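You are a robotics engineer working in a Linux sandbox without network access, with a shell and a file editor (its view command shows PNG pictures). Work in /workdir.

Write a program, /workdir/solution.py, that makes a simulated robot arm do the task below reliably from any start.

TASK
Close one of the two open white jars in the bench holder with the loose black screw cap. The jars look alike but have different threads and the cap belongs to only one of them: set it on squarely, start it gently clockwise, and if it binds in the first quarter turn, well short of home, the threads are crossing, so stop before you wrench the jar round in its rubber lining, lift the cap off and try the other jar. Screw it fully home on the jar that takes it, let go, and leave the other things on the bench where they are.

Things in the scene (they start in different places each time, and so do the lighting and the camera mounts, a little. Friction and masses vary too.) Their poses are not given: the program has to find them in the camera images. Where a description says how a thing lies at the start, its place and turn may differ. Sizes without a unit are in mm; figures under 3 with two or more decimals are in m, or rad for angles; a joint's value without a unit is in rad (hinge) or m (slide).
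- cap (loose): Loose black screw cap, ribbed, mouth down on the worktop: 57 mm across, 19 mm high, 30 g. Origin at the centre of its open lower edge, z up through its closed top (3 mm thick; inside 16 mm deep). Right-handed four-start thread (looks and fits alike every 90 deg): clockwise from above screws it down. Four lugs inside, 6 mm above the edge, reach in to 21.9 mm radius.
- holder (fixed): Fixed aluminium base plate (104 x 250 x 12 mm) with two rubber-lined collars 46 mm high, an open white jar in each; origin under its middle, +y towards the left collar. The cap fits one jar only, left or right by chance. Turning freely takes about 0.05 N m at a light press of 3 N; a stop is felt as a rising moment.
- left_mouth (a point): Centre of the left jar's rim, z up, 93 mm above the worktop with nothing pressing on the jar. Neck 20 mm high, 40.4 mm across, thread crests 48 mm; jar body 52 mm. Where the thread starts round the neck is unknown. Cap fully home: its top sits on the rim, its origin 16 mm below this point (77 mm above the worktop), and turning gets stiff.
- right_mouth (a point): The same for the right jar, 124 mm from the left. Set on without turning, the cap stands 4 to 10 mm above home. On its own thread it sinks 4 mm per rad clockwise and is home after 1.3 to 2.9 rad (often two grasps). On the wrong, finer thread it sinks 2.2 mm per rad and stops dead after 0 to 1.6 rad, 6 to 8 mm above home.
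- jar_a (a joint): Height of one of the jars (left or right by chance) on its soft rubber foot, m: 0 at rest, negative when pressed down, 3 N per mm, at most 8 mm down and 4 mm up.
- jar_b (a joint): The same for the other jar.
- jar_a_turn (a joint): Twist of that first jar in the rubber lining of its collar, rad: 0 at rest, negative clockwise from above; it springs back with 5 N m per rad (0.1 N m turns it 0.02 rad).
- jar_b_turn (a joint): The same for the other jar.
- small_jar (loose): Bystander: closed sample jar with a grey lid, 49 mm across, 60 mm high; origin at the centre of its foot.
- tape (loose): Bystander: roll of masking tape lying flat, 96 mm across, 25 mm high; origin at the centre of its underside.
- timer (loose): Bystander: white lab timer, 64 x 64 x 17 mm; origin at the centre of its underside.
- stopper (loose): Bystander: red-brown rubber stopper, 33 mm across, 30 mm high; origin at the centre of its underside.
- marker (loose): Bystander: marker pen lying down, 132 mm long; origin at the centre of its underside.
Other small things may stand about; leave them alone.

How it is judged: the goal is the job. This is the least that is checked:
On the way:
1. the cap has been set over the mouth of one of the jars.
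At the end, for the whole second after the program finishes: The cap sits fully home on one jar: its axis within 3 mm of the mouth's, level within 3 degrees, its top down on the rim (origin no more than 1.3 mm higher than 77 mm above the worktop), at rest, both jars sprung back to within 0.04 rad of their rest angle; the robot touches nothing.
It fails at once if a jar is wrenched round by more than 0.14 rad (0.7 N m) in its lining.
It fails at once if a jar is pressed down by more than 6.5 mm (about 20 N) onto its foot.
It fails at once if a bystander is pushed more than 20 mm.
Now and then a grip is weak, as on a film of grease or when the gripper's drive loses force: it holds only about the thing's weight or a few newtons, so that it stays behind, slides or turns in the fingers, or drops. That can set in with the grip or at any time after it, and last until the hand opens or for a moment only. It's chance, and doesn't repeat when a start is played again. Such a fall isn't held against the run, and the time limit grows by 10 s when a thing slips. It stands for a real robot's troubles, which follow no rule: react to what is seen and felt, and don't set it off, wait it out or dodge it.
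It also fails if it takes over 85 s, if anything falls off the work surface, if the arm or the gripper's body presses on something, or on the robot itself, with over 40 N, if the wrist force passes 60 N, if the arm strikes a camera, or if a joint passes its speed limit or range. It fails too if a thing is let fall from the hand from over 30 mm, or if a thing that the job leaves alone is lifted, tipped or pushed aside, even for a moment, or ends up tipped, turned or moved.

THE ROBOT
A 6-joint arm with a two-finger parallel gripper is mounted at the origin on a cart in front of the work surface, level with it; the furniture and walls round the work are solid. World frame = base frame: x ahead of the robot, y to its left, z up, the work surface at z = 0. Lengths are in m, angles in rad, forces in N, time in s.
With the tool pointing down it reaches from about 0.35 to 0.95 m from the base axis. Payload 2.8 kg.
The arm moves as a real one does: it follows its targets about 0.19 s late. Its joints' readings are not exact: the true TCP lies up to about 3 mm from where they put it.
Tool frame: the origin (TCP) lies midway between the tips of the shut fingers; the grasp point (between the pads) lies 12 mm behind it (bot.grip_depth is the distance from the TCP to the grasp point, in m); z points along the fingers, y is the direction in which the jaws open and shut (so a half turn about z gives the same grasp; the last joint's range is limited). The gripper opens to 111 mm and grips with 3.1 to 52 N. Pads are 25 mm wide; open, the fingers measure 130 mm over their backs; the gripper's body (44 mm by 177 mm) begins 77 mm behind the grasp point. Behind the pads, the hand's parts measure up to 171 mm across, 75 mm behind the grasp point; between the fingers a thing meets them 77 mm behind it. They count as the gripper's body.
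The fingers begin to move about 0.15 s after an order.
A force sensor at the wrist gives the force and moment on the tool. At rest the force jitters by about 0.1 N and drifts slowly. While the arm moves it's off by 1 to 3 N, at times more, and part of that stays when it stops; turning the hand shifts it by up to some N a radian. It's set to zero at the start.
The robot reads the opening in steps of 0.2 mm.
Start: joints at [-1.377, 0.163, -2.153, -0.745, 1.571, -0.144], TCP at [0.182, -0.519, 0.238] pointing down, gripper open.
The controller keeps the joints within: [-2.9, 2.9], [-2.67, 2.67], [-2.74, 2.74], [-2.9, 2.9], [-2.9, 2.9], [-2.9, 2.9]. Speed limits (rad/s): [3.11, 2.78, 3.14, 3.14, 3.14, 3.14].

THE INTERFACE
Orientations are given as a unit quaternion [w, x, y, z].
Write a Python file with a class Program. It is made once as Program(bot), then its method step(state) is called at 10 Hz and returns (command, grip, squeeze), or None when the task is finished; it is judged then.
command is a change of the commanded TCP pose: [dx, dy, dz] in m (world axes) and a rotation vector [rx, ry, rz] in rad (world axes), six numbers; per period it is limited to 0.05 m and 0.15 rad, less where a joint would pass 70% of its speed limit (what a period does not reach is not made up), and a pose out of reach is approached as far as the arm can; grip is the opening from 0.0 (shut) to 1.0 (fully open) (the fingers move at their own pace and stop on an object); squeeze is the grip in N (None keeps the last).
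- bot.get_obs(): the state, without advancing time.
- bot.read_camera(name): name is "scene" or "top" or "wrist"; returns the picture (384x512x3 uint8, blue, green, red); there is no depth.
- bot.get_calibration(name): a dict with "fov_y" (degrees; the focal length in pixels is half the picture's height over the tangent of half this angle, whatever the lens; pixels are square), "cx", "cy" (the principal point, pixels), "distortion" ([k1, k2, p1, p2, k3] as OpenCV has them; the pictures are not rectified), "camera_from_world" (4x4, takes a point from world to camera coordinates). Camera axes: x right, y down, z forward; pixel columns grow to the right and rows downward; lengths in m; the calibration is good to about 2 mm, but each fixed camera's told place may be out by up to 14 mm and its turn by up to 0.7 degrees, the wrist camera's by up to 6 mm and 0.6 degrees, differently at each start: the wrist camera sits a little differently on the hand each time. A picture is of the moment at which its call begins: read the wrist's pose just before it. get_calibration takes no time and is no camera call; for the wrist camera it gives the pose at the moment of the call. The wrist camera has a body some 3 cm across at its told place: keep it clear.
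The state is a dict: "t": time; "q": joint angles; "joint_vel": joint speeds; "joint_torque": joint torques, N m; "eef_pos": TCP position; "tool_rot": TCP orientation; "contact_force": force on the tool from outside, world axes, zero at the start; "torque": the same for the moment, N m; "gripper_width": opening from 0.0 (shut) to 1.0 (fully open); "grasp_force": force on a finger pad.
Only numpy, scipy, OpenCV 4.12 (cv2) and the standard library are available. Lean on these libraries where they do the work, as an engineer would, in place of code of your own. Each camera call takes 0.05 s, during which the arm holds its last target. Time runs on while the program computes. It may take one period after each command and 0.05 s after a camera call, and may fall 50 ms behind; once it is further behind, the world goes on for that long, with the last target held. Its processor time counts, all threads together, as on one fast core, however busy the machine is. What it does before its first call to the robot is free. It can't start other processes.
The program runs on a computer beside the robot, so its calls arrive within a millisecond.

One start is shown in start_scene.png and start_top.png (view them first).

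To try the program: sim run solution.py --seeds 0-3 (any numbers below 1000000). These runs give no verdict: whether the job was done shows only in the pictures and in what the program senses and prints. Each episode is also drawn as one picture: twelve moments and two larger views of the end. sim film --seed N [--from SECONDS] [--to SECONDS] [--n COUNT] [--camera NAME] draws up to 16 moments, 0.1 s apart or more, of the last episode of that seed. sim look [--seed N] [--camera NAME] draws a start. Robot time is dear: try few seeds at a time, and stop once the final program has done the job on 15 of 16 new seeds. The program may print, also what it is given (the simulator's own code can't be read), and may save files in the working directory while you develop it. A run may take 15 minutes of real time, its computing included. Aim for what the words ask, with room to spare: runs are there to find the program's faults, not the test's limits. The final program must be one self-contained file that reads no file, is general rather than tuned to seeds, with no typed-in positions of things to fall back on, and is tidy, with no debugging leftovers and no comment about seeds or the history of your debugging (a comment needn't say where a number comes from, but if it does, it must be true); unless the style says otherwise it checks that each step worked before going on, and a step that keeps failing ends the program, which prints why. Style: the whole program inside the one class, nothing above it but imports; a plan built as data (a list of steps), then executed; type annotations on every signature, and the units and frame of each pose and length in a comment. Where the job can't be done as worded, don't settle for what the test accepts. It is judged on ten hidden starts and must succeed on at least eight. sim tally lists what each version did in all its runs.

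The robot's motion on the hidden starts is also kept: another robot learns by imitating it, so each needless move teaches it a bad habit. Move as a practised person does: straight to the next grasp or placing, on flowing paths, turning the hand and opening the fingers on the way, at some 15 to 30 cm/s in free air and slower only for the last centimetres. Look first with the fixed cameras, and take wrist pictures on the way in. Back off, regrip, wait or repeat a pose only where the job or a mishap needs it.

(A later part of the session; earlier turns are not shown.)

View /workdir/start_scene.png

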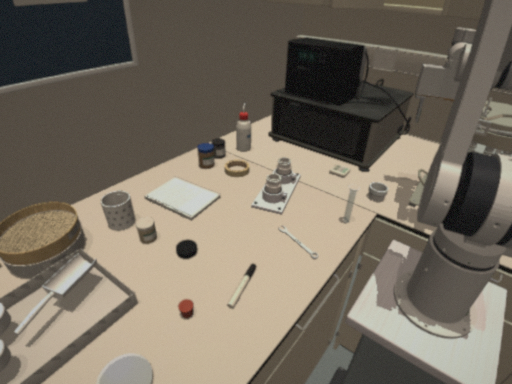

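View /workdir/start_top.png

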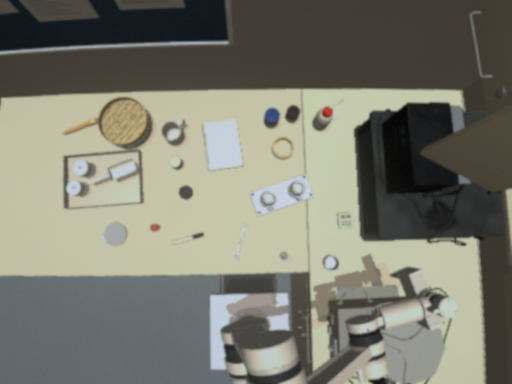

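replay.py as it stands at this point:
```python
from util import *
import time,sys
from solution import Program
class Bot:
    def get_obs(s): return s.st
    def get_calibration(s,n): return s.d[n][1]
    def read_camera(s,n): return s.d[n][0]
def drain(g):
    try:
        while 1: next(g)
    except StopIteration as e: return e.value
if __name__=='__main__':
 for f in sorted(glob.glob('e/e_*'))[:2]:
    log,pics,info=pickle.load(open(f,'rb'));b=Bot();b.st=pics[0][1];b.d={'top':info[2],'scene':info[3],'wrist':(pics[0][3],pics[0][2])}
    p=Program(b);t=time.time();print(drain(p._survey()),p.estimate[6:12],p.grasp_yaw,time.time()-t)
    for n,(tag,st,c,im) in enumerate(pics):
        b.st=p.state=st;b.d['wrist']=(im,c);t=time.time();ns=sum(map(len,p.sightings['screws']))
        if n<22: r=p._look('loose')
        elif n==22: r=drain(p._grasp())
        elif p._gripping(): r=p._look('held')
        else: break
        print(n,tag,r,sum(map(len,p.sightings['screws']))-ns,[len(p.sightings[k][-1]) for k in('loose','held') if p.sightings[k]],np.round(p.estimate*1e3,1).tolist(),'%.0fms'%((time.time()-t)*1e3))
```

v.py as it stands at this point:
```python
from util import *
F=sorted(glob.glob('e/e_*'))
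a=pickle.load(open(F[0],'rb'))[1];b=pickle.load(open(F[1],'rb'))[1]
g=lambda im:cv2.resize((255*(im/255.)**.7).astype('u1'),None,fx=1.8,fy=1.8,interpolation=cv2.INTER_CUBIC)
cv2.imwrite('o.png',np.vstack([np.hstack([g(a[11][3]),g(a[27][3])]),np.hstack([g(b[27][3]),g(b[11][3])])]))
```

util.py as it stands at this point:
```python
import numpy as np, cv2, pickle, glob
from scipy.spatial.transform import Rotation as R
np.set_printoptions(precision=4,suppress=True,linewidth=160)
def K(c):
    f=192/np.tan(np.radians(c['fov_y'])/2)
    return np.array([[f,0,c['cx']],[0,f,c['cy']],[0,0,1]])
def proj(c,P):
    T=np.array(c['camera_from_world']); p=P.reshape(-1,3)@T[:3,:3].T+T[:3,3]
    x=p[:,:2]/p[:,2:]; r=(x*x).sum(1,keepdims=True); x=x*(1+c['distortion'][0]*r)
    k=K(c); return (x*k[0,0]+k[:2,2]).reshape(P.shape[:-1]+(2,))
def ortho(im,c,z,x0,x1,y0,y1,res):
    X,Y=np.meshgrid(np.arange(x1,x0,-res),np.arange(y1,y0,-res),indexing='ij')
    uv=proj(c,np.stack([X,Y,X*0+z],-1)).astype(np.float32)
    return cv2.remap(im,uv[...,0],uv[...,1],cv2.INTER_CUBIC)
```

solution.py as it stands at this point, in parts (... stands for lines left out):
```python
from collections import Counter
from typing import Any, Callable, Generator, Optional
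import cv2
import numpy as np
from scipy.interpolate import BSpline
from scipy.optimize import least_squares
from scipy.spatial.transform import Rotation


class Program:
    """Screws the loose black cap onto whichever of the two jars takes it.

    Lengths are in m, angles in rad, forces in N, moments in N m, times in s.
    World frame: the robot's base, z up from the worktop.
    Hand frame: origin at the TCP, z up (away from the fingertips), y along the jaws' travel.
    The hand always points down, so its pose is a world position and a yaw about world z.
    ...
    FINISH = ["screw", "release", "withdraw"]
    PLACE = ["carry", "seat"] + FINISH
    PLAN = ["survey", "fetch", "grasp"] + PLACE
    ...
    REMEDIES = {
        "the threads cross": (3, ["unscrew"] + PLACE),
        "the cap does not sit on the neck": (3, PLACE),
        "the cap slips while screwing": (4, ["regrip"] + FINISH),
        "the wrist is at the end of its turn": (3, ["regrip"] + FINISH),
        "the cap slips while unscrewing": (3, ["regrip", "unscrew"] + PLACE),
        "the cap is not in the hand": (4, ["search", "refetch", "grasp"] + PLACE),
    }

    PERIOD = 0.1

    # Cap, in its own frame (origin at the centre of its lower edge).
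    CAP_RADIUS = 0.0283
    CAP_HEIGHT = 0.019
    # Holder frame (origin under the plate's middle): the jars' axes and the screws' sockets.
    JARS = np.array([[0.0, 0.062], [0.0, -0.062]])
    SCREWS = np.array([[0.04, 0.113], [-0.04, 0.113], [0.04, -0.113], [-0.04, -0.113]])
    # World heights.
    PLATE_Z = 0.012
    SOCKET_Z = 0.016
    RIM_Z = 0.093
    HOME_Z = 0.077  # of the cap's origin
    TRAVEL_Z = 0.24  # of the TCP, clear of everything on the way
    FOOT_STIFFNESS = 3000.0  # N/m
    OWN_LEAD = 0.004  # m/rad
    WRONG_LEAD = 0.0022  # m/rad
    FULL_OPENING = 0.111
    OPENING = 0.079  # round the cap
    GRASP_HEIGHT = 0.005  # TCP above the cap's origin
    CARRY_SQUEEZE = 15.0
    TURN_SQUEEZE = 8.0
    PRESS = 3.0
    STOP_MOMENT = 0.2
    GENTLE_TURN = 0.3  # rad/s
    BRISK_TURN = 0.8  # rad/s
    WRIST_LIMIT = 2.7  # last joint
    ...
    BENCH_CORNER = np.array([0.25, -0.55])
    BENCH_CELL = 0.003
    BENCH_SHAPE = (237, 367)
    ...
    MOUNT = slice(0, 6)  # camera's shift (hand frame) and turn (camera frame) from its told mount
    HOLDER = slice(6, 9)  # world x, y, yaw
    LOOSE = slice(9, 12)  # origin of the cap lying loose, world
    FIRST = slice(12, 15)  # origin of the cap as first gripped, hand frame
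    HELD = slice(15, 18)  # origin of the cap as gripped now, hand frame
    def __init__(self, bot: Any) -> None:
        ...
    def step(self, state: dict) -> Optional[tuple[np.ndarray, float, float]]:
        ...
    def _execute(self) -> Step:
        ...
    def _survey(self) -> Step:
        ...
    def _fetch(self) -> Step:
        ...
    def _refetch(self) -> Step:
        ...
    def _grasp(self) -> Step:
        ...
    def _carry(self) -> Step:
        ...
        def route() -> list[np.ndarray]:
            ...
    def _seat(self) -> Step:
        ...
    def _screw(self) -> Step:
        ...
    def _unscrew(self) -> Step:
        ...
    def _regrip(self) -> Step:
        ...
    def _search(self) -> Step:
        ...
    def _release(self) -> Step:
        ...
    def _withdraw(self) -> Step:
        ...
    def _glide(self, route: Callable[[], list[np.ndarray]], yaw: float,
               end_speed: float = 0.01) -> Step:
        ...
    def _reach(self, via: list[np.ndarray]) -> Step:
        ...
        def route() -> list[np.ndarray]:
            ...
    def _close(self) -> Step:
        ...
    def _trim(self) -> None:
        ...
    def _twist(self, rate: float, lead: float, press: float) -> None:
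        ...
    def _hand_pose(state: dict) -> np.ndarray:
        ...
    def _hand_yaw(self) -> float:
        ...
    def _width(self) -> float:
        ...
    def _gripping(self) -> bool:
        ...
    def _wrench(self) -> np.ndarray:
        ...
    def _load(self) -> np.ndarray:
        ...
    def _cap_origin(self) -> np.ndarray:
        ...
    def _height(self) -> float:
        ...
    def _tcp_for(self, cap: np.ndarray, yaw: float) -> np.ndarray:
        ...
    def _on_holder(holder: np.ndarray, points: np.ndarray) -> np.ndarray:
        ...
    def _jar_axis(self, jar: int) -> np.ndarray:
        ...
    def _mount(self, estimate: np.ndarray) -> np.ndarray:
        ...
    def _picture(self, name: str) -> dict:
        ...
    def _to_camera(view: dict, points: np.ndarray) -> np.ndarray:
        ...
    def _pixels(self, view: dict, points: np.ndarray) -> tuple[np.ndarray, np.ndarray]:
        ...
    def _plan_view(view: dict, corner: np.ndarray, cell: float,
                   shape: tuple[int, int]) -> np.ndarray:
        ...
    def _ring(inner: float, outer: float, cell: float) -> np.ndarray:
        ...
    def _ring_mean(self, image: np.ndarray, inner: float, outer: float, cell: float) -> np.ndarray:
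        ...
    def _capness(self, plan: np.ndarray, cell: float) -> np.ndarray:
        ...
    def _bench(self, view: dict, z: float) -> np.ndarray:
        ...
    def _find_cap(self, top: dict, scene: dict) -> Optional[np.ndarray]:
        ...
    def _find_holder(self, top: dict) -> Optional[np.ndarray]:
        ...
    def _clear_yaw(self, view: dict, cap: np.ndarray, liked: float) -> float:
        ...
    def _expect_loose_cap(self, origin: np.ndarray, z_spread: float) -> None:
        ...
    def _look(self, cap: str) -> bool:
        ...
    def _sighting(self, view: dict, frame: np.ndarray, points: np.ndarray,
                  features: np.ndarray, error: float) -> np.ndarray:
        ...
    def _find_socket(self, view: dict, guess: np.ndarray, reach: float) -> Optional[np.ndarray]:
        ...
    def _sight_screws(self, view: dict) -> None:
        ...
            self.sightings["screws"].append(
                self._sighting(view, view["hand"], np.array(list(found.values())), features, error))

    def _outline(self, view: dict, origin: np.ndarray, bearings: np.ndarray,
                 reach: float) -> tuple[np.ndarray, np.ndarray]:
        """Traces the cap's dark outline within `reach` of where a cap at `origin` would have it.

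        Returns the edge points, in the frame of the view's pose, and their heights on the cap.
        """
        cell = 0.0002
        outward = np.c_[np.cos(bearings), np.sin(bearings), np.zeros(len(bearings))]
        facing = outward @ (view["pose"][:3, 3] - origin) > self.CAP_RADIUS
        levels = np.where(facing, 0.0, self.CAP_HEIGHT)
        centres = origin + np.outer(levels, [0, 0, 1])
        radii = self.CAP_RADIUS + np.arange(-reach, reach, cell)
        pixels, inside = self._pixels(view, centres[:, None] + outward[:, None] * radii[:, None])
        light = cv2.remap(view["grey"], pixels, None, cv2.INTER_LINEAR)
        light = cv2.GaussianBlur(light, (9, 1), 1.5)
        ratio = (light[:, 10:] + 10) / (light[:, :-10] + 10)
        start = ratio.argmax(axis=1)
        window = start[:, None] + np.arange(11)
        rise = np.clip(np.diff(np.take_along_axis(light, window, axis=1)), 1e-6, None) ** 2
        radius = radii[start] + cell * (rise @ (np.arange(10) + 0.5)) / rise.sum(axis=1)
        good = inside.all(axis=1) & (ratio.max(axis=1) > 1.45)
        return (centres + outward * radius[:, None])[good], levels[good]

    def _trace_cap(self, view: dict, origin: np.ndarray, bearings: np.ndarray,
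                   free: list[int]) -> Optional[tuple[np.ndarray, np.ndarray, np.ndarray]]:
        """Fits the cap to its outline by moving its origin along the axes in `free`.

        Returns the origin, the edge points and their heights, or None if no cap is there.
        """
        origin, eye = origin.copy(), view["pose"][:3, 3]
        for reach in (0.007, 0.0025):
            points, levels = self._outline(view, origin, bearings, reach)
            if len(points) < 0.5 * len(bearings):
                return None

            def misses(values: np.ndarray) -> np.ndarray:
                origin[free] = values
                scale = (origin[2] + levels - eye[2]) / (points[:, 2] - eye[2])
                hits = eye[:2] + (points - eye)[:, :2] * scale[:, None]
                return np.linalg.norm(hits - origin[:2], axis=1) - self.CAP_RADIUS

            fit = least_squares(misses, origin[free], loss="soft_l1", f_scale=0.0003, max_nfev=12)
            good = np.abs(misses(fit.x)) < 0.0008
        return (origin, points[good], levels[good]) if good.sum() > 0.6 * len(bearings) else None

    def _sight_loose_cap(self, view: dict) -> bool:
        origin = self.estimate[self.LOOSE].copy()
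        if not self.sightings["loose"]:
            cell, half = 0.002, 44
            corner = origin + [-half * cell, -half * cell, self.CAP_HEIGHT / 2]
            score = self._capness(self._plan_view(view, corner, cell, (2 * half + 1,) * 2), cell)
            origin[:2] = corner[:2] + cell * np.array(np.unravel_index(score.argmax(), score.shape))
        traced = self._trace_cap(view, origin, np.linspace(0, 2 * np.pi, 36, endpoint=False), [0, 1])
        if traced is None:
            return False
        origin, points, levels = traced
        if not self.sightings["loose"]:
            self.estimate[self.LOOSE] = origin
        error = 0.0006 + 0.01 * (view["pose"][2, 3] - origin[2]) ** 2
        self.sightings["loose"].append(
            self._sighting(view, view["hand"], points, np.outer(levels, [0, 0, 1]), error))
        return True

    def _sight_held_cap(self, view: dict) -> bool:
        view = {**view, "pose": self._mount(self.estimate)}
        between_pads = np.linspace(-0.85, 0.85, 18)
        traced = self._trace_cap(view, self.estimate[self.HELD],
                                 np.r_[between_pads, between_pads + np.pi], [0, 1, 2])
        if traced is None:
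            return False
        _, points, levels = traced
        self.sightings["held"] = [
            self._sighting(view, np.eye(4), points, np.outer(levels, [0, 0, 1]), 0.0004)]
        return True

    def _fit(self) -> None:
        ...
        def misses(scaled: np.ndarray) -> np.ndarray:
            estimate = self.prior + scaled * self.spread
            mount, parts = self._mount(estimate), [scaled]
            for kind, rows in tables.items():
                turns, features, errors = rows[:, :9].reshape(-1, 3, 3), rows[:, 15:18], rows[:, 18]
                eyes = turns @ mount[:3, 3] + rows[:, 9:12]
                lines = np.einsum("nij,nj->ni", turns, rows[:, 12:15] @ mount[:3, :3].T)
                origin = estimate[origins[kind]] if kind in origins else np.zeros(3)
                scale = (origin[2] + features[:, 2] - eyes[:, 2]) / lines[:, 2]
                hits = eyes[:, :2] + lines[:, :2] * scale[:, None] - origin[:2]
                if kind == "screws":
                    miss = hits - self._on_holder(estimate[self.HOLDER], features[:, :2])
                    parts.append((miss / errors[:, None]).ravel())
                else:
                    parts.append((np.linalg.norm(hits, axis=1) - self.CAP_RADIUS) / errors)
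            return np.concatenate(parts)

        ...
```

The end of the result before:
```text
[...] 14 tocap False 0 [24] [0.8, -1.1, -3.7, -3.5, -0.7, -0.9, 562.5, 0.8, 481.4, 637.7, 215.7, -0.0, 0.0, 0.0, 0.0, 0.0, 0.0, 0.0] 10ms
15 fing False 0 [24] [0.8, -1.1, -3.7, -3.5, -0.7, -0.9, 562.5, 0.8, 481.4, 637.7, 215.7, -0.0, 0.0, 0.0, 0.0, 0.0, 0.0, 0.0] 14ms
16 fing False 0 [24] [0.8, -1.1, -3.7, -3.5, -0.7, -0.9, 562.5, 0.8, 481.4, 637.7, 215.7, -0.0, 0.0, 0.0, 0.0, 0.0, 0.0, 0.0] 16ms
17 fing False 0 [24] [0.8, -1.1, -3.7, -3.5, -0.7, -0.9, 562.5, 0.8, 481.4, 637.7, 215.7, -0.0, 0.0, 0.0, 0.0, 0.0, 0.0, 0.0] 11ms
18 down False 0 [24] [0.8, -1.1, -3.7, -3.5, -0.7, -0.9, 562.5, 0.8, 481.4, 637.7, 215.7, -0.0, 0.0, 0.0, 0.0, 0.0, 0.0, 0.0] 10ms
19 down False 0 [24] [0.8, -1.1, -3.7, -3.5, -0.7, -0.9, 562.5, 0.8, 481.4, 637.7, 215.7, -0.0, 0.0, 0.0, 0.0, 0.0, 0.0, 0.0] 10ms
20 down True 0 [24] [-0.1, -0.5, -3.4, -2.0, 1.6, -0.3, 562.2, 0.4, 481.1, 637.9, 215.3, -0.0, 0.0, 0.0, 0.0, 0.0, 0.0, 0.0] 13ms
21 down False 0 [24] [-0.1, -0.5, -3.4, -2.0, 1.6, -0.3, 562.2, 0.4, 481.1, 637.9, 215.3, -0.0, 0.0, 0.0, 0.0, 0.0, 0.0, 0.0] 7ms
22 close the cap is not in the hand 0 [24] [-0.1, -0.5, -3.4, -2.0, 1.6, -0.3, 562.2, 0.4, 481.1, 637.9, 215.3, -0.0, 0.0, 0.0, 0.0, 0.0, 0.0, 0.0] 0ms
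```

```bash
cd /workdir; cat > v.py <<'E'
from replay import *
from scipy.optimize import least_squares
tiles=[]
for f,c0 in zip(sorted(glob.glob('e/e_*'))[:2],([.419,.171,0],[.6377,.2155,0])):
    log,pics,info=pickle.load(open(f,'rb'));b=Bot();b.st=pics[0][1];b.d={'top':info[2],'scene':info[3],'wrist':(pics[0][3],pics[0][2])}
    p=Program(b);drain(p._survey());V=[]
    for n,(tag,st,c,im) in enumerate(pics):
        b.st=p.state=st;b.d['wrist']=(im,c);v=p._picture('wrist');p._sight_screws(v);p._fit();V.append(v)
    print(p.estimate[:6]*1e3)
    for n in (11,12,14,19,20)+((21,) if c0[0]<.5 else (13,)):
        v=V[n];v['pose']=v['hand']@p._mount(p.estimate)
        P=np.exp(p._plan_view(v,np.array(c0)+[-.04,-.04,.019],.0002,(400,400)))
        tiles.append((255*(P/255)**.5).clip(0,255).astype('u1'))
        B=np.linspace(0,2*np.pi,36,endpoint=False);o=np.array(c0)
        for it in range(3):
            pts,lv=p._outline(v,o,B,.007 if it<2 else .003)
            s=least_squares(lambda x:np.linalg.norm(pts[:,:2]-x[:2],axis=1)-x[2],[*o[:2],.028],loss='soft_l1',f_scale=.0003);o[:2]=s.x[:2]
        print(n,s.x*1e3,' '.join('%.1f%s'%(r*1e3,'' if l else 'b') for r,l in zip(s.fun,lv)))
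cv2.imwrite('o.png',np.vstack([np.hstack(tiles[i:i+4]) for i in (0,4,8)]))
E
python3 v.py
```

View /workdir/o.png

```text
[ 0.8927  1.5843 -2.2221  3.0386 -0.6689  3.053 ]
11 [416.5122 170.2658  27.5192] -0.1b 0.2b 0.1b 0.4 0.1 0.0 -0.0 0.0 0.0 0.0 -0.1 -0.1 -0.0 0.1 -0.1 -0.1 0.0 -0.0 -0.1 -0.2 -0.1 0.0 0.2 0.4b 0.1b 0.2b 0.2b 0.1b -0.0b -0.0b -0.1b -0.3b -0.4b -0.4b -0.2b 0.1b
12 [416.6008 170.0174  27.6597] -0.4b -0.1b -0.1b 0.4b 0.5b 0.5 0.2 0.1 0.0 -0.1 0.1 -0.1 0.0 -0.1 -0.2 -0.1 -0.0 -0.1 -0.1 -0.0 -0.1 -0.1 -0.2 -0.0 0.1 0.7 0.6 0.5b 0.2b 0.2b -0.0b -0.3b -0.3b -0.5b -0.4b -0.1b
14 [416.7152 170.0921  27.6255] -0.0b 0.1b -0.1b -0.2b -0.2b -0.1b -0.2b -0.2b -0.2b -0.1b 0.2b 0.5 0.2 0.2 0.1 0.1 -0.1 0.1 -0.1 0.0 -0.1 -0.0 -0.2 0.1 -0.1 -0.2 -0.1 -0.1 -0.1 0.0 0.1 0.4 0.6 0.3b 0.1b -0.0b
19 [416.7453 169.9581  27.6308] -0.1b 0.1b -0.0b -0.2b -0.1b -0.2b -0.2b -0.1b -0.1b 0.1b 0.4b 0.4 0.1 -0.0 -0.0 -0.0 -0.1 0.0 0.0 -0.0 0.1 0.1 -0.0 -0.0 -0.1 -0.0 0.0 -0.2 -0.2 -0.2 -0.0 0.2 0.5 0.6b 0.2b -0.0b
20 [416.8536 169.9166  27.6024] 0.0b 0.0b -0.2b -0.1b -0.1b -0.2b -0.1b -0.2b -0.1b 0.0b 0.3b 0.2 0.1 0.0 0.0 0.0 0.0 -0.1 0.0 0.1 0.1 -0.0 -0.0 -0.1 -0.0 -0.1 -0.1 -0.1 -0.1 -0.1 -0.0 0.1 0.6 0.2b 0.6b 0.1b
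21 [416.8179 169.9096  27.5923] -0.0b 0.1b -0.1b -0.1b -0.1b -0.2b -0.2b -0.2b -0.1b 0.0b 0.3b 0.1 0.2 0.1 -0.0 0.0 0.0 -0.0 -0.1 -0.0 -0.0 0.0 0.2 -0.1 -0.1 -0.1 0.0 -0.1 -0.1 -0.1 -0.0 0.1 0.6 0.2b 0.1b 0.2b
[ 2.2227 -5.6744 -2.7746 -3.7681 -7.0633  1.7951]
11 [639.051  212.8382  27.5533] 0.3 0.2 0.1 0.1 -0.0 0.1 0.1 -0.0 -0.1 -0.1 -0.0 -0.2 -0.2 -0.1 -0.1 -0.0 -0.2 0.2 0.1 0.0 0.6 0.6b 0.3b 0.1b 0.2b -0.1b -0.2b -0.1b -0.3b -0.3b -0.3b -0.2b -0.2b -0.1b 0.2b 0.5b
12 [640.0361 213.6399  27.7602] -0.2b -0.4b -0.2b -0.1b 0.1 -0.0 0.1 0.0 0.3 0.1 0.5 0.1 0.1 -0.1 -0.1 -0.2 -0.0 -0.0 -0.0 -0.2 -0.0 -0.1 -0.1 -0.2 0.1 0.1 0.2 0.2 0.1 0.3 0.1b 0.1b -0.0b 0.0b -0.1b -0.2b
14 [640.1643 214.6808  27.4904] -0.2b -0.1b -0.2b -0.4b -0.3b -0.2b -0.2b -0.0b -0.0b 0.2b 0.3b 0.3b 0.4 0.2 0.1 0.0 -0.1 -0.2 -0.2 -0.0 -0.1 -0.1 0.0 0.1 -0.0 -0.1 0.0 -0.1 0.0 0.1 0.0 0.1 0.2 0.5 0.3b 0.1b
19 [640.4897 214.8561  27.4402] -0.1b -0.1b -0.3b -0.3b -0.4b -0.2b -0.1b 0.0b 0.1b 0.2b 0.3b 0.4b 0.4 0.2 -0.0 -0.2 -0.2 -0.1 -0.2 0.0 -0.1 -0.1 0.0 -0.0 -0.0 -0.1 0.1 -0.0 0.0 -0.0 0.0 0.0 0.2 0.5 0.3b -0.0b
20 [641.8659 214.3812  27.847 ] 0.2b 0.2b 0.1b -0.1b 0.0b -0.2b -0.2b -0.2b -0.0b 0.0b 0.2b 0.7b 0.1 -0.5 -0.8 -0.7 -0.4 -0.0 0.2 0.5 0.6 0.5 0.4 0.2 -0.0 -0.2 -0.4 -0.3 -0.4 -0.5 0.8b 0.1b
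13 [640.2701 214.5902  27.6541] -0.5b -0.6b -0.6b -0.6b -0.7b -0.0b 0.3b 0.4b 0.5b 0.2b 0.2b 0.2 -0.0 -0.0 -0.1 -0.1 -0.2 -0.1 -0.1 -0.1 -0.1 0.1 0.0 0.1 -0.0 -0.0 0.0 0.1 0.0 0.0 -0.0 0.1 -0.0 0.4 0.1b 0.4b
```

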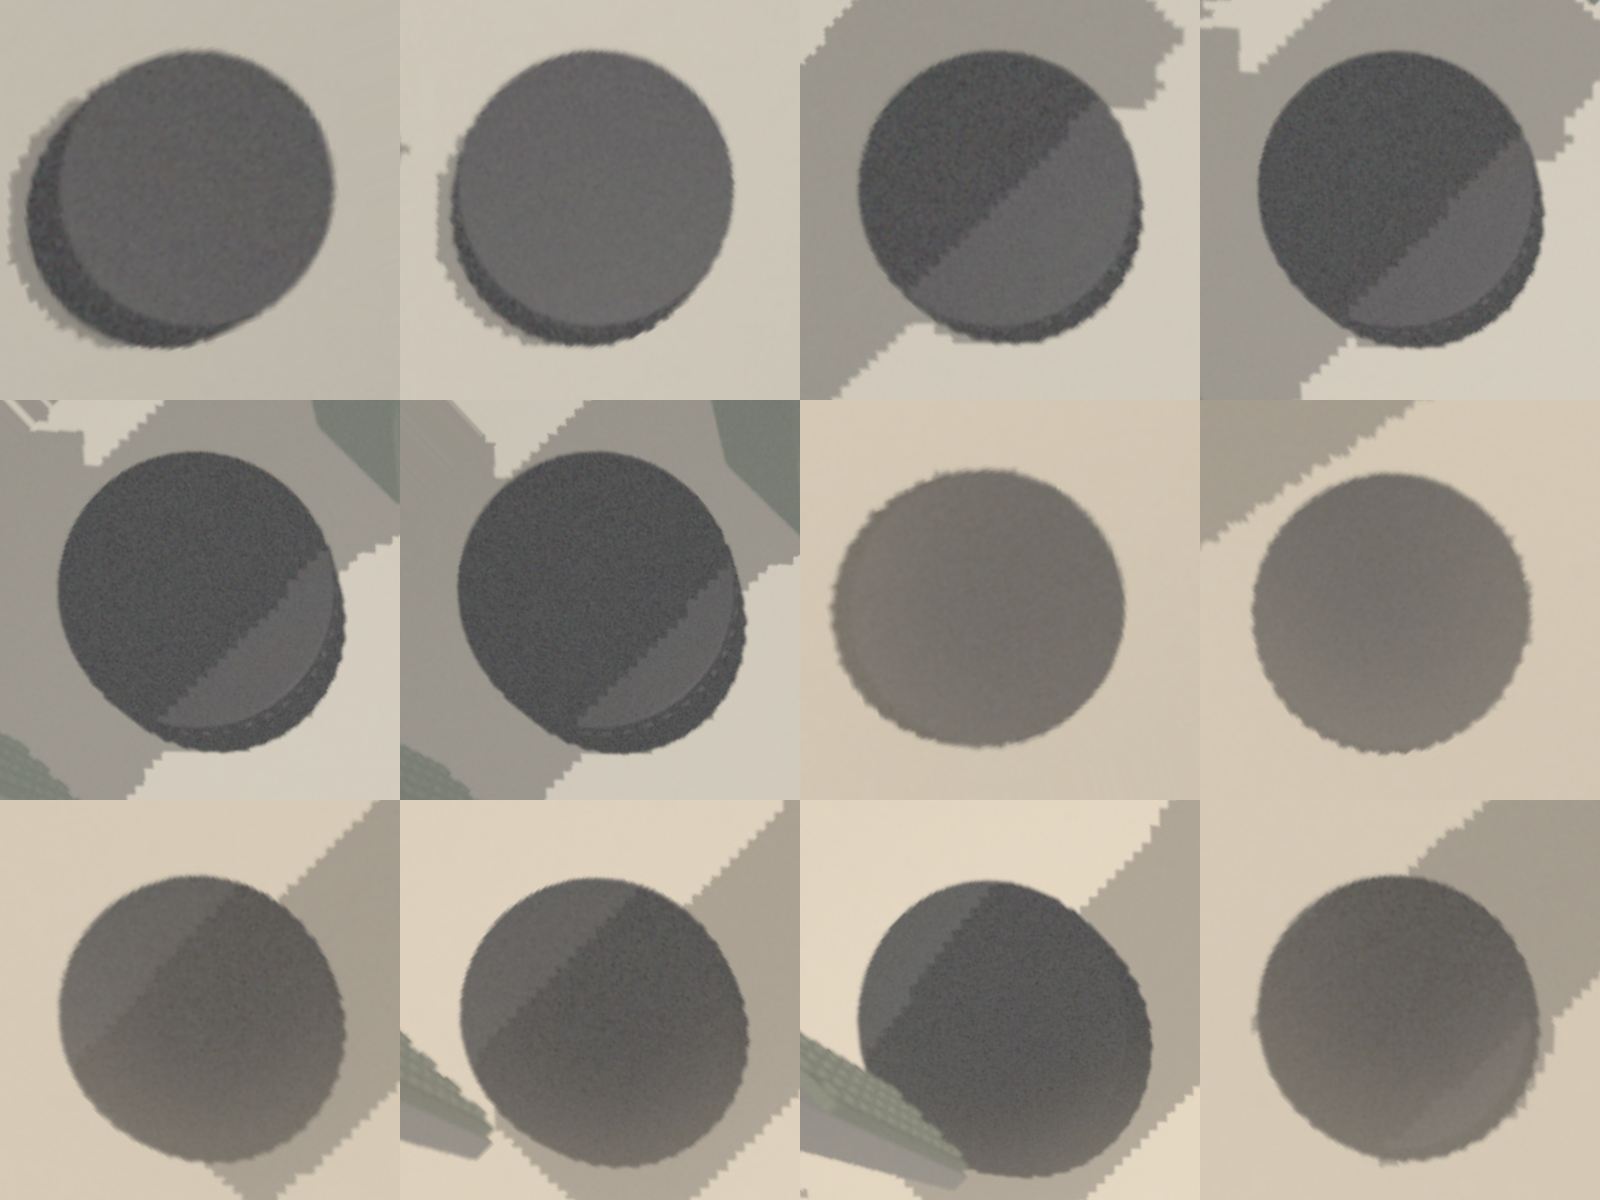

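```bash
cd /workdir; python3 - <<'E'
s=open('solution.py').read()
def rep(a,b):
    global s
    assert s.count(a)==1,a
    s=s.replace(a,b)
rep('''    CAP_HEIGHT = 0.019
''','''    CAP_HEIGHT = 0.019
    CAP_CORNERS = np.array([[0.0281, 0.002], [0.0281, 0.0165], [0.02755, 0.019]])  # radius, z
''')
rep('''        facing = outward @ (view["pose"][:3, 3] - origin) > self.CAP_RADIUS
        levels = np.where(facing, 0.0, self.CAP_HEIGHT)
        centres = origin + np.outer(levels, [0, 0, 1])
        radii = self.CAP_RADIUS + np.arange(-reach, reach, cell)
        pixels, inside = self._pixels(view, centres[:, None] + outward[:, None] * radii[:, None])
''','''        eye = view["pose"][:3, 3] - origin
        spreads = ((self.CAP_CORNERS[:, 0] - (outward @ eye)[:, None])
                   / (eye[2] - self.CAP_CORNERS[:, 1]))
        corners = self.CAP_CORNERS[spreads.argmax(axis=1)]
        expected = origin + outward * corners[:, :1] + corners[:, 1:] * [0, 0, 1]
        steps = np.arange(-reach, reach, cell)
        pixels, inside = self._pixels(view, expected[:, None] + outward[:, None] * steps[:, None])
''')
rep('radius = radii[start] +','offset = steps[start] +')
rep('return (centres + outward * radius[:, None])[good], levels[good]','return (expected + outward * offset[:, None])[good], corners[good]')
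rep('and their heights on the cap.','and their CAP_CORNERS.')
rep('the edge points and their heights, or','the edge points and their CAP_CORNERS, or')
rep('points, levels = self._outline','points, corners = self._outline')
rep('(origin[2] + levels - eye[2])','(origin[2] + corners[:, 1] - eye[2])')
rep('hits - origin[:2], axis=1) - self.CAP_RADIUS','hits - origin[:2], axis=1) - corners[:, 0]')
rep('points[good], levels[good]','points[good], corners[good]')
rep('origin, points, levels = traced','origin, points, corners = traced')
rep('_, points, levels = traced','_, points, corners = traced')
s=s.replace('np.outer(levels, [0, 0, 1])','np.insert(corners, 1, 0, axis=1)')
rep('np.linalg.norm(hits, axis=1) - self.CAP_RADIUS','np.linalg.norm(hits, axis=1) - features[:, 0]')
open('solution.py','w').write(s)
E
OMP_NUM_THREADS=1 python3 replay.py | awk '$1>10'
cat > mk.py <<'E'
import sys
s=open('solution.py').read().replace('class Program:','class Base:')
s+='''
import pickle,time,builtins
class Spy:
    def __init__(s,b,o): s.b=b;s.o=o
    def get_obs(s): s.last=s.b.get_obs(); return s.last
    def get_calibration(s,n): s.c=s.b.get_calibration(n); return s.c
    def read_camera(s,n):
        im=s.b.read_camera(n); s.o.pics.append((n,s.o.tag,s.last,s.c,im)); return im
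class Program(Base):
    def __init__(s,bot):
        s.pics=[];s.log=[];s.tag='';s.looks=[];s.marks=[]
        super().__init__(Spy(bot,s))
        for n in {x for r in s.REMEDIES.values() for x in r[1]}|set(s.PLAN):
            def w(f=getattr(s,'_'+n),n=n):
                s.tag=n; r=yield from f()
                s.marks.append('%s %.1f%s'%(n,s.state['t'],' h=%.1f turned=%.2f'%(s._height()*1e3,s.turned) if n in('seat','screw','unscrew') else ''))
                return r
            setattr(s,'_'+n,w)
    def _look(s,cap):
        n=sum(map(len,s.sightings['screws']));r=super()._look(cap)
        s.looks.append((s.state['t'],s.tag,r,sum(map(len,s.sightings['screws']))-n,s.estimate.copy()));return r
    def step(s,st):
        r=super().step(st)
        s.log.append(dict(tag=s.tag,st=st,target=s.target.copy(),yaw=s.yaw,h=s._height(),load=s._load(),axis=s.axis-s._jar_axis(s.jar),held=s.estimate[s.HELD].copy(),hy=s._hand_yaw(),cmd=r,trim=s.trim.copy()))
        if r is None or (st['t']>82 and not hasattr(s,'done')):
            s.done=1
            f='/workdir/e/r_%d.pkl'%(time.time_ns()//1000%10**10)
            pickle.dump((s.log,s.pics,s.looks),open(f,'wb')); print(f[11:],'; '.join(s.marks))
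        return r
'''
if len(sys.argv)>1: s+=open(sys.argv[1]).read()
open('dev.py','w').write(s)
E
cat > show.py <<'E'
from util import *
import sys
log,pics,looks=pickle.load(open('e/'+sys.argv[1],'rb'));tags=sys.argv[2].split(',');ev=int(sys.argv[3]) if len(sys.argv)>3 else 1
if 'looks' in tags:
    for t,tag,r,n,e in looks: print('%.1f'%t,tag,r,n,' '.join('%.1f'%v for v in e*1e3))
for k,l in enumerate(log):
    st=l['st']
    if l['tag'] in tags and (k%ev==0 or abs(l['load'][3])>.1): print(l['tag'],'%.2f yaw %.3f %.3f z %.1f h %.1f F %.1f %.1f %.1f M %.3f'%(st['t'],l['yaw'],l['hy'],st['eef_pos'][2]*1e3,l['h']*1e3,*l['load']),'err %.1f %.1f %.1f'%tuple((st['eef_pos']-l['target'])*1e3),'ax %.1f %.1f'%tuple(l['axis']*1e3),'held %.1f %.1f'%tuple(l['held'][::2]*1e3),'w %.1f %.1f'%(st['gripper_width']*111,st['grasp_force']))
E
python3 mk.py; sim run dev.py --seeds 0-1
```

```text
None [ 0.484  -0.109  -0.6208  0.424   0.173   0.    ] 0.9874000229784683 0.08000898361206055
11 tocap True 2 [36] [-0.1, 2.4, -4.1, -0.6, 1.5, 3.3, 475.1, -112.6, -603.5, 415.2, 168.7, -0.0, 0.0, 0.0, 0.0, 0.0, 0.0, 0.0] 18ms
12 tocap True 1 [36] [-0.2, 2.8, -4.0, 0.3, 1.8, 2.9, 475.3, -112.3, -602.9, 415.1, 169.1, -0.0, 0.0, 0.0, 0.0, 0.0, 0.0, 0.0] 13ms
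13 tocap True 1 [36] [-0.4, 3.3, -3.8, 1.4, 2.1, 2.3, 475.5, -111.9, -602.0, 415.0, 169.6, -0.0, 0.0, 0.0, 0.0, 0.0, 0.0, 0.0] 14ms
14 tocap True 1 [36] [-0.3, 3.6, -3.7, 1.6, 2.3, 1.9, 475.6, -111.6, -601.5, 415.0, 169.9, -0.0, 0.0, 0.0, 0.0, 0.0, 0.0, 0.0] 14ms
15 fing True 1 [36] [-0.3, 3.6, -3.7, 1.6, 2.2, 1.9, 475.7, -111.6, -601.5, 415.0, 170.0, -0.0, 0.0, 0.0, 0.0, 0.0, 0.0, 0.0] 12ms
16 fing True 1 [36] [-0.2, 3.6, -3.6, 1.6, 2.1, 1.9, 475.8, -111.6, -601.5, 415.0, 170.0, -0.0, 0.0, 0.0, 0.0, 0.0, 0.0, 0.0] 12ms
17 fing True 1 [30] [-0.1, 3.5, -3.6, 1.6, 2.1, 1.9, 475.8, -111.6, -601.5, 415.0, 170.0, -0.0, 0.0, 0.0, 0.0, 0.0, 0.0, 0.0] 12ms
18 down True 1 [36] [-0.1, 3.5, -3.5, 1.6, 2.0, 2.0, 475.8, -111.7, -601.6, 415.1, 170.0, -0.0, 0.0, 0.0, 0.0, 0.0, 0.0, 0.0] 13ms
19 down True 0 [36] [-0.2, 3.3, -3.4, 2.0, 2.0, 2.4, 475.9, -111.9, -602.0, 415.2, 169.9, -0.1, 0.0, 0.0, 0.0, 0.0, 0.0, 0.0] 12ms
20 down True 0 [36] [-0.6, 2.7, -3.1, 3.2, 2.0, 3.4, 475.9, -112.5, -603.1, 415.5, 169.5, -0.1, 0.0, 0.0, 0.0, 0.0, 0.0, 0.0] 13ms
21 down True 0 [36] [-0.7, 2.4, -3.0, 3.7, 1.8, 3.9, 476.0, -112.8, -603.7, 415.7, 169.3, -0.1, 0.0, 0.0, 0.0, 0.0, 0.0, 0.0] 13ms
22 close None 0 [36, 36] [-0.1, 2.6, -2.8, 3.0, 1.7, 3.2, 476.3, -112.5, -603.1, 415.8, 169.7, -0.1, -7.4, -0.0, -6.7, -7.7, 0.0, -7.1] 40ms
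23 tojar True 1 [36, 36] [-0.1, 2.6, -2.8, 2.9, 1.5, 3.2, 476.3, -112.5, -603.1, 415.8, 169.7, -0.1, -7.4, -0.0, -6.7, -7.7, 0.0, -7.1] 16ms
24 tojar True 2 [36, 36] [-0.1, 2.6, -2.7, 3.0, 1.8, 3.3, 476.4, -112.5, -603.2, 415.8, 169.7, -0.1, -7.4, -0.0, -6.7, -7.7, 0.0, -7.1] 17ms
25 tojar True 2 [36, 36] [0.0, 2.6, -2.7, 2.9, 1.9, 3.4, 476.4, -112.6, -603.3, 415.9, 169.7, -0.1, -7.4, -0.0, -6.7, -7.6, 0.0, -7.1] 17ms
26 tojar True 2 [36, 36] [0.2, 2.6, -2.6, 2.9, 1.9, 3.3, 476.5, -112.5, -603.2, 415.9, 169.8, -0.0, -7.3, -0.0, -6.7, -7.4, 0.0, -6.9] 19ms
27 tojar True 2 [36, 33] [0.2, 2.6, -2.5, 3.1, 1.9, 3.1, 476.6, -112.5, -603.2, 416.0, 169.8, -0.0, -7.3, -0.0, -6.7, -7.4, 0.0, -6.9] 27ms
28 spin True 2 [36, 36] [0.1, 2.6, -2.5, 3.4, 1.7, 2.8, 476.7, -112.5, -602.9, 415.9, 169.9, -0.0, -7.3, -0.0, -6.7, -7.4, 0.0, -6.8] 27ms
29 spin True 1 [36, 36] [0.9, 2.5, -2.5, 2.1, 0.7, 2.6, 476.9, -112.1, -602.1, 416.2, 170.3, -0.0, -6.8, 0.0, -6.7, -6.9, 0.0, -6.8] 29ms
30 spin True 2 [36, 36] [0.7, 2.4, -2.3, 3.6, 1.0, 2.9, 477.3, -112.2, -600.9, 416.4, 170.2, -0.0, -6.8, -0.0, -6.7, -6.9, -0.0, -6.8] 34ms
31 spin True 0 [36, 36] [0.7, 2.4, -2.3, 3.5, 1.0, 2.9, 477.3, -112.2, -600.9, 416.4, 170.2, -0.0, -6.8, -0.0, -6.7, -6.9, -0.0, -6.8] 27ms
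32 spin True 0 [36, 36] [0.7, 2.4, -2.3, 3.6, 1.1, 2.9, 477.3, -112.2, -600.9, 416.4, 170.2, -0.0, -6.8, -0.0, -6.7, -6.9, -0.0, -6.8] 21ms
None [0.556  0.02   0.4792 0.628  0.233  0.    ] 0.9552760138696558 0.07889986038208008
11 tocap True 3 [36] [0.2, -1.5, -3.7, -3.0, -1.3, -0.3, 562.1, 0.5, 480.7, 636.1, 214.1, -0.0, 0.0, 0.0, 0.0, 0.0, 0.0, 0.0] 19ms
12 tocap True 1 [36] [-0.5, -1.6, -3.4, 0.0, -1.7, -1.5, 562.6, 0.6, 481.8, 636.6, 214.7, -0.0, 0.0, 0.0, 0.0, 0.0, 0.0, 0.0] 21ms
13 tocap True 1 [34] [-0.5, -0.9, -3.2, 1.8, -1.2, -3.3, 563.2, 1.3, 483.7, 636.8, 215.8, -0.0, 0.0, 0.0, 0.0, 0.0, 0.0, 0.0] 24ms
14 tocap True 0 [36] [-0.4, -0.7, -3.1, 2.4, -1.1, -4.0, 563.4, 1.5, 484.5, 637.0, 216.1, -0.0, 0.0, 0.0, 0.0, 0.0, 0.0, 0.0] 19ms
15 fing True 0 [36] [-0.4, -0.7, -3.0, 2.6, -1.1, -4.4, 563.6, 1.5, 484.9, 637.1, 216.2, -0.1, 0.0, 0.0, 0.0, 0.0, 0.0, 0.0] 17ms
16 fing True 0 [34] [-0.3, -0.7, -3.0, 2.6, -1.2, -4.6, 563.6, 1.6, 485.1, 637.2, 216.3, -0.1, 0.0, 0.0, 0.0, 0.0, 0.0, 0.0] 13ms
17 fing True 0 [36] [-0.2, -0.8, -2.9, 2.6, -1.3, -4.7, 563.7, 1.6, 485.2, 637.2, 216.3, -0.1, 0.0, 0.0, 0.0, 0.0, 0.0, 0.0] 13ms
18 down True 0 [36] [-0.1, -0.8, -2.8, 2.6, -1.4, -4.7, 563.8, 1.6, 485.2, 637.3, 216.4, -0.1, 0.0, 0.0, 0.0, 0.0, 0.0, 0.0] 13ms
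19 down True 0 [36] [-0.3, -1.0, -2.7, 3.2, -1.5, -4.7, 563.9, 1.4, 485.2, 637.4, 216.3, -0.1, 0.0, 0.0, 0.0, 0.0, 0.0, 0.0] 13ms
20 down True 0 [31] [-2.5, 0.0, -2.5, 6.5, 2.6, -3.1, 563.0, 0.7, 484.0, 636.6, 215.3, -0.1, 0.0, 0.0, 0.0, 0.0, 0.0, 0.0] 17ms
21 down False 0 [31] [-2.5, 0.0, -2.5, 6.5, 2.6, -3.1, 563.0, 0.7, 484.0, 636.6, 215.3, -0.1, 0.0, 0.0, 0.0, 0.0, 0.0, 0.0] 11ms
22 close the cap is not in the hand 0 [31] [-2.5, 0.0, -2.5, 6.5, 2.6, -3.1, 563.0, 0.7, 484.0, 636.6, 215.3, -0.1, 0.0, 0.0, 0.0, 0.0, 0.0, 0.0] 0ms
seed 0: ran (32.1 s)
  peaks (forces smoothed over 0.04 s; joint_speed as a share of its limit): {'wrist_N': 6.78, 'joint_speed': 0.41}
  printed:
    13.1 s, step 'screw': the threads cross; next 'unscrew'.
    The cap is home on the right jar.
    r_8651235585.pkl survey 0.0; fetch 4.3; grasp 4.8; carry 7.2; seat 9.4 h=7.4 turned=0.00; screw 13.1 h=5.2 turned=0.84; unscrew 15.3 h=20.9 turned=0.84; carry 16.9; seat 19.2 h=7.7 turned=0.00; screw 29.2 h=-1.4 turned=2.57; release 29.6; withdraw 30.8
seed 1: ran (25.5 s)
  peaks (forces smoothed over 0.04 s; joint_speed as a share of its limit): {'wrist_N': 5.94, 'joint_speed': 0.23}
  printed:
    10.7 s, step 'screw': the threads cross; next 'unscrew'.
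    The cap is home on the right jar.
    r_8646475940.pkl survey 0.0; fetch 4.7; grasp 5.2; carry 7.3; seat 9.8 h=5.5 turned=0.00; screw 10.7 h=5.3 turned=0.09; unscrew 11.9 h=17.8 turned=0.09; carry 13.6; seat 16.2 h=3.7 turned=0.00; screw 22.6 h=-1.6 turned=1.59; release 23.0; withdraw 24.2
seed 0 drawn, picture: /workdir/pics/film_16_0.png
seed 1 drawn, picture: /workdir/pics/film_16_1.png
2 run
```

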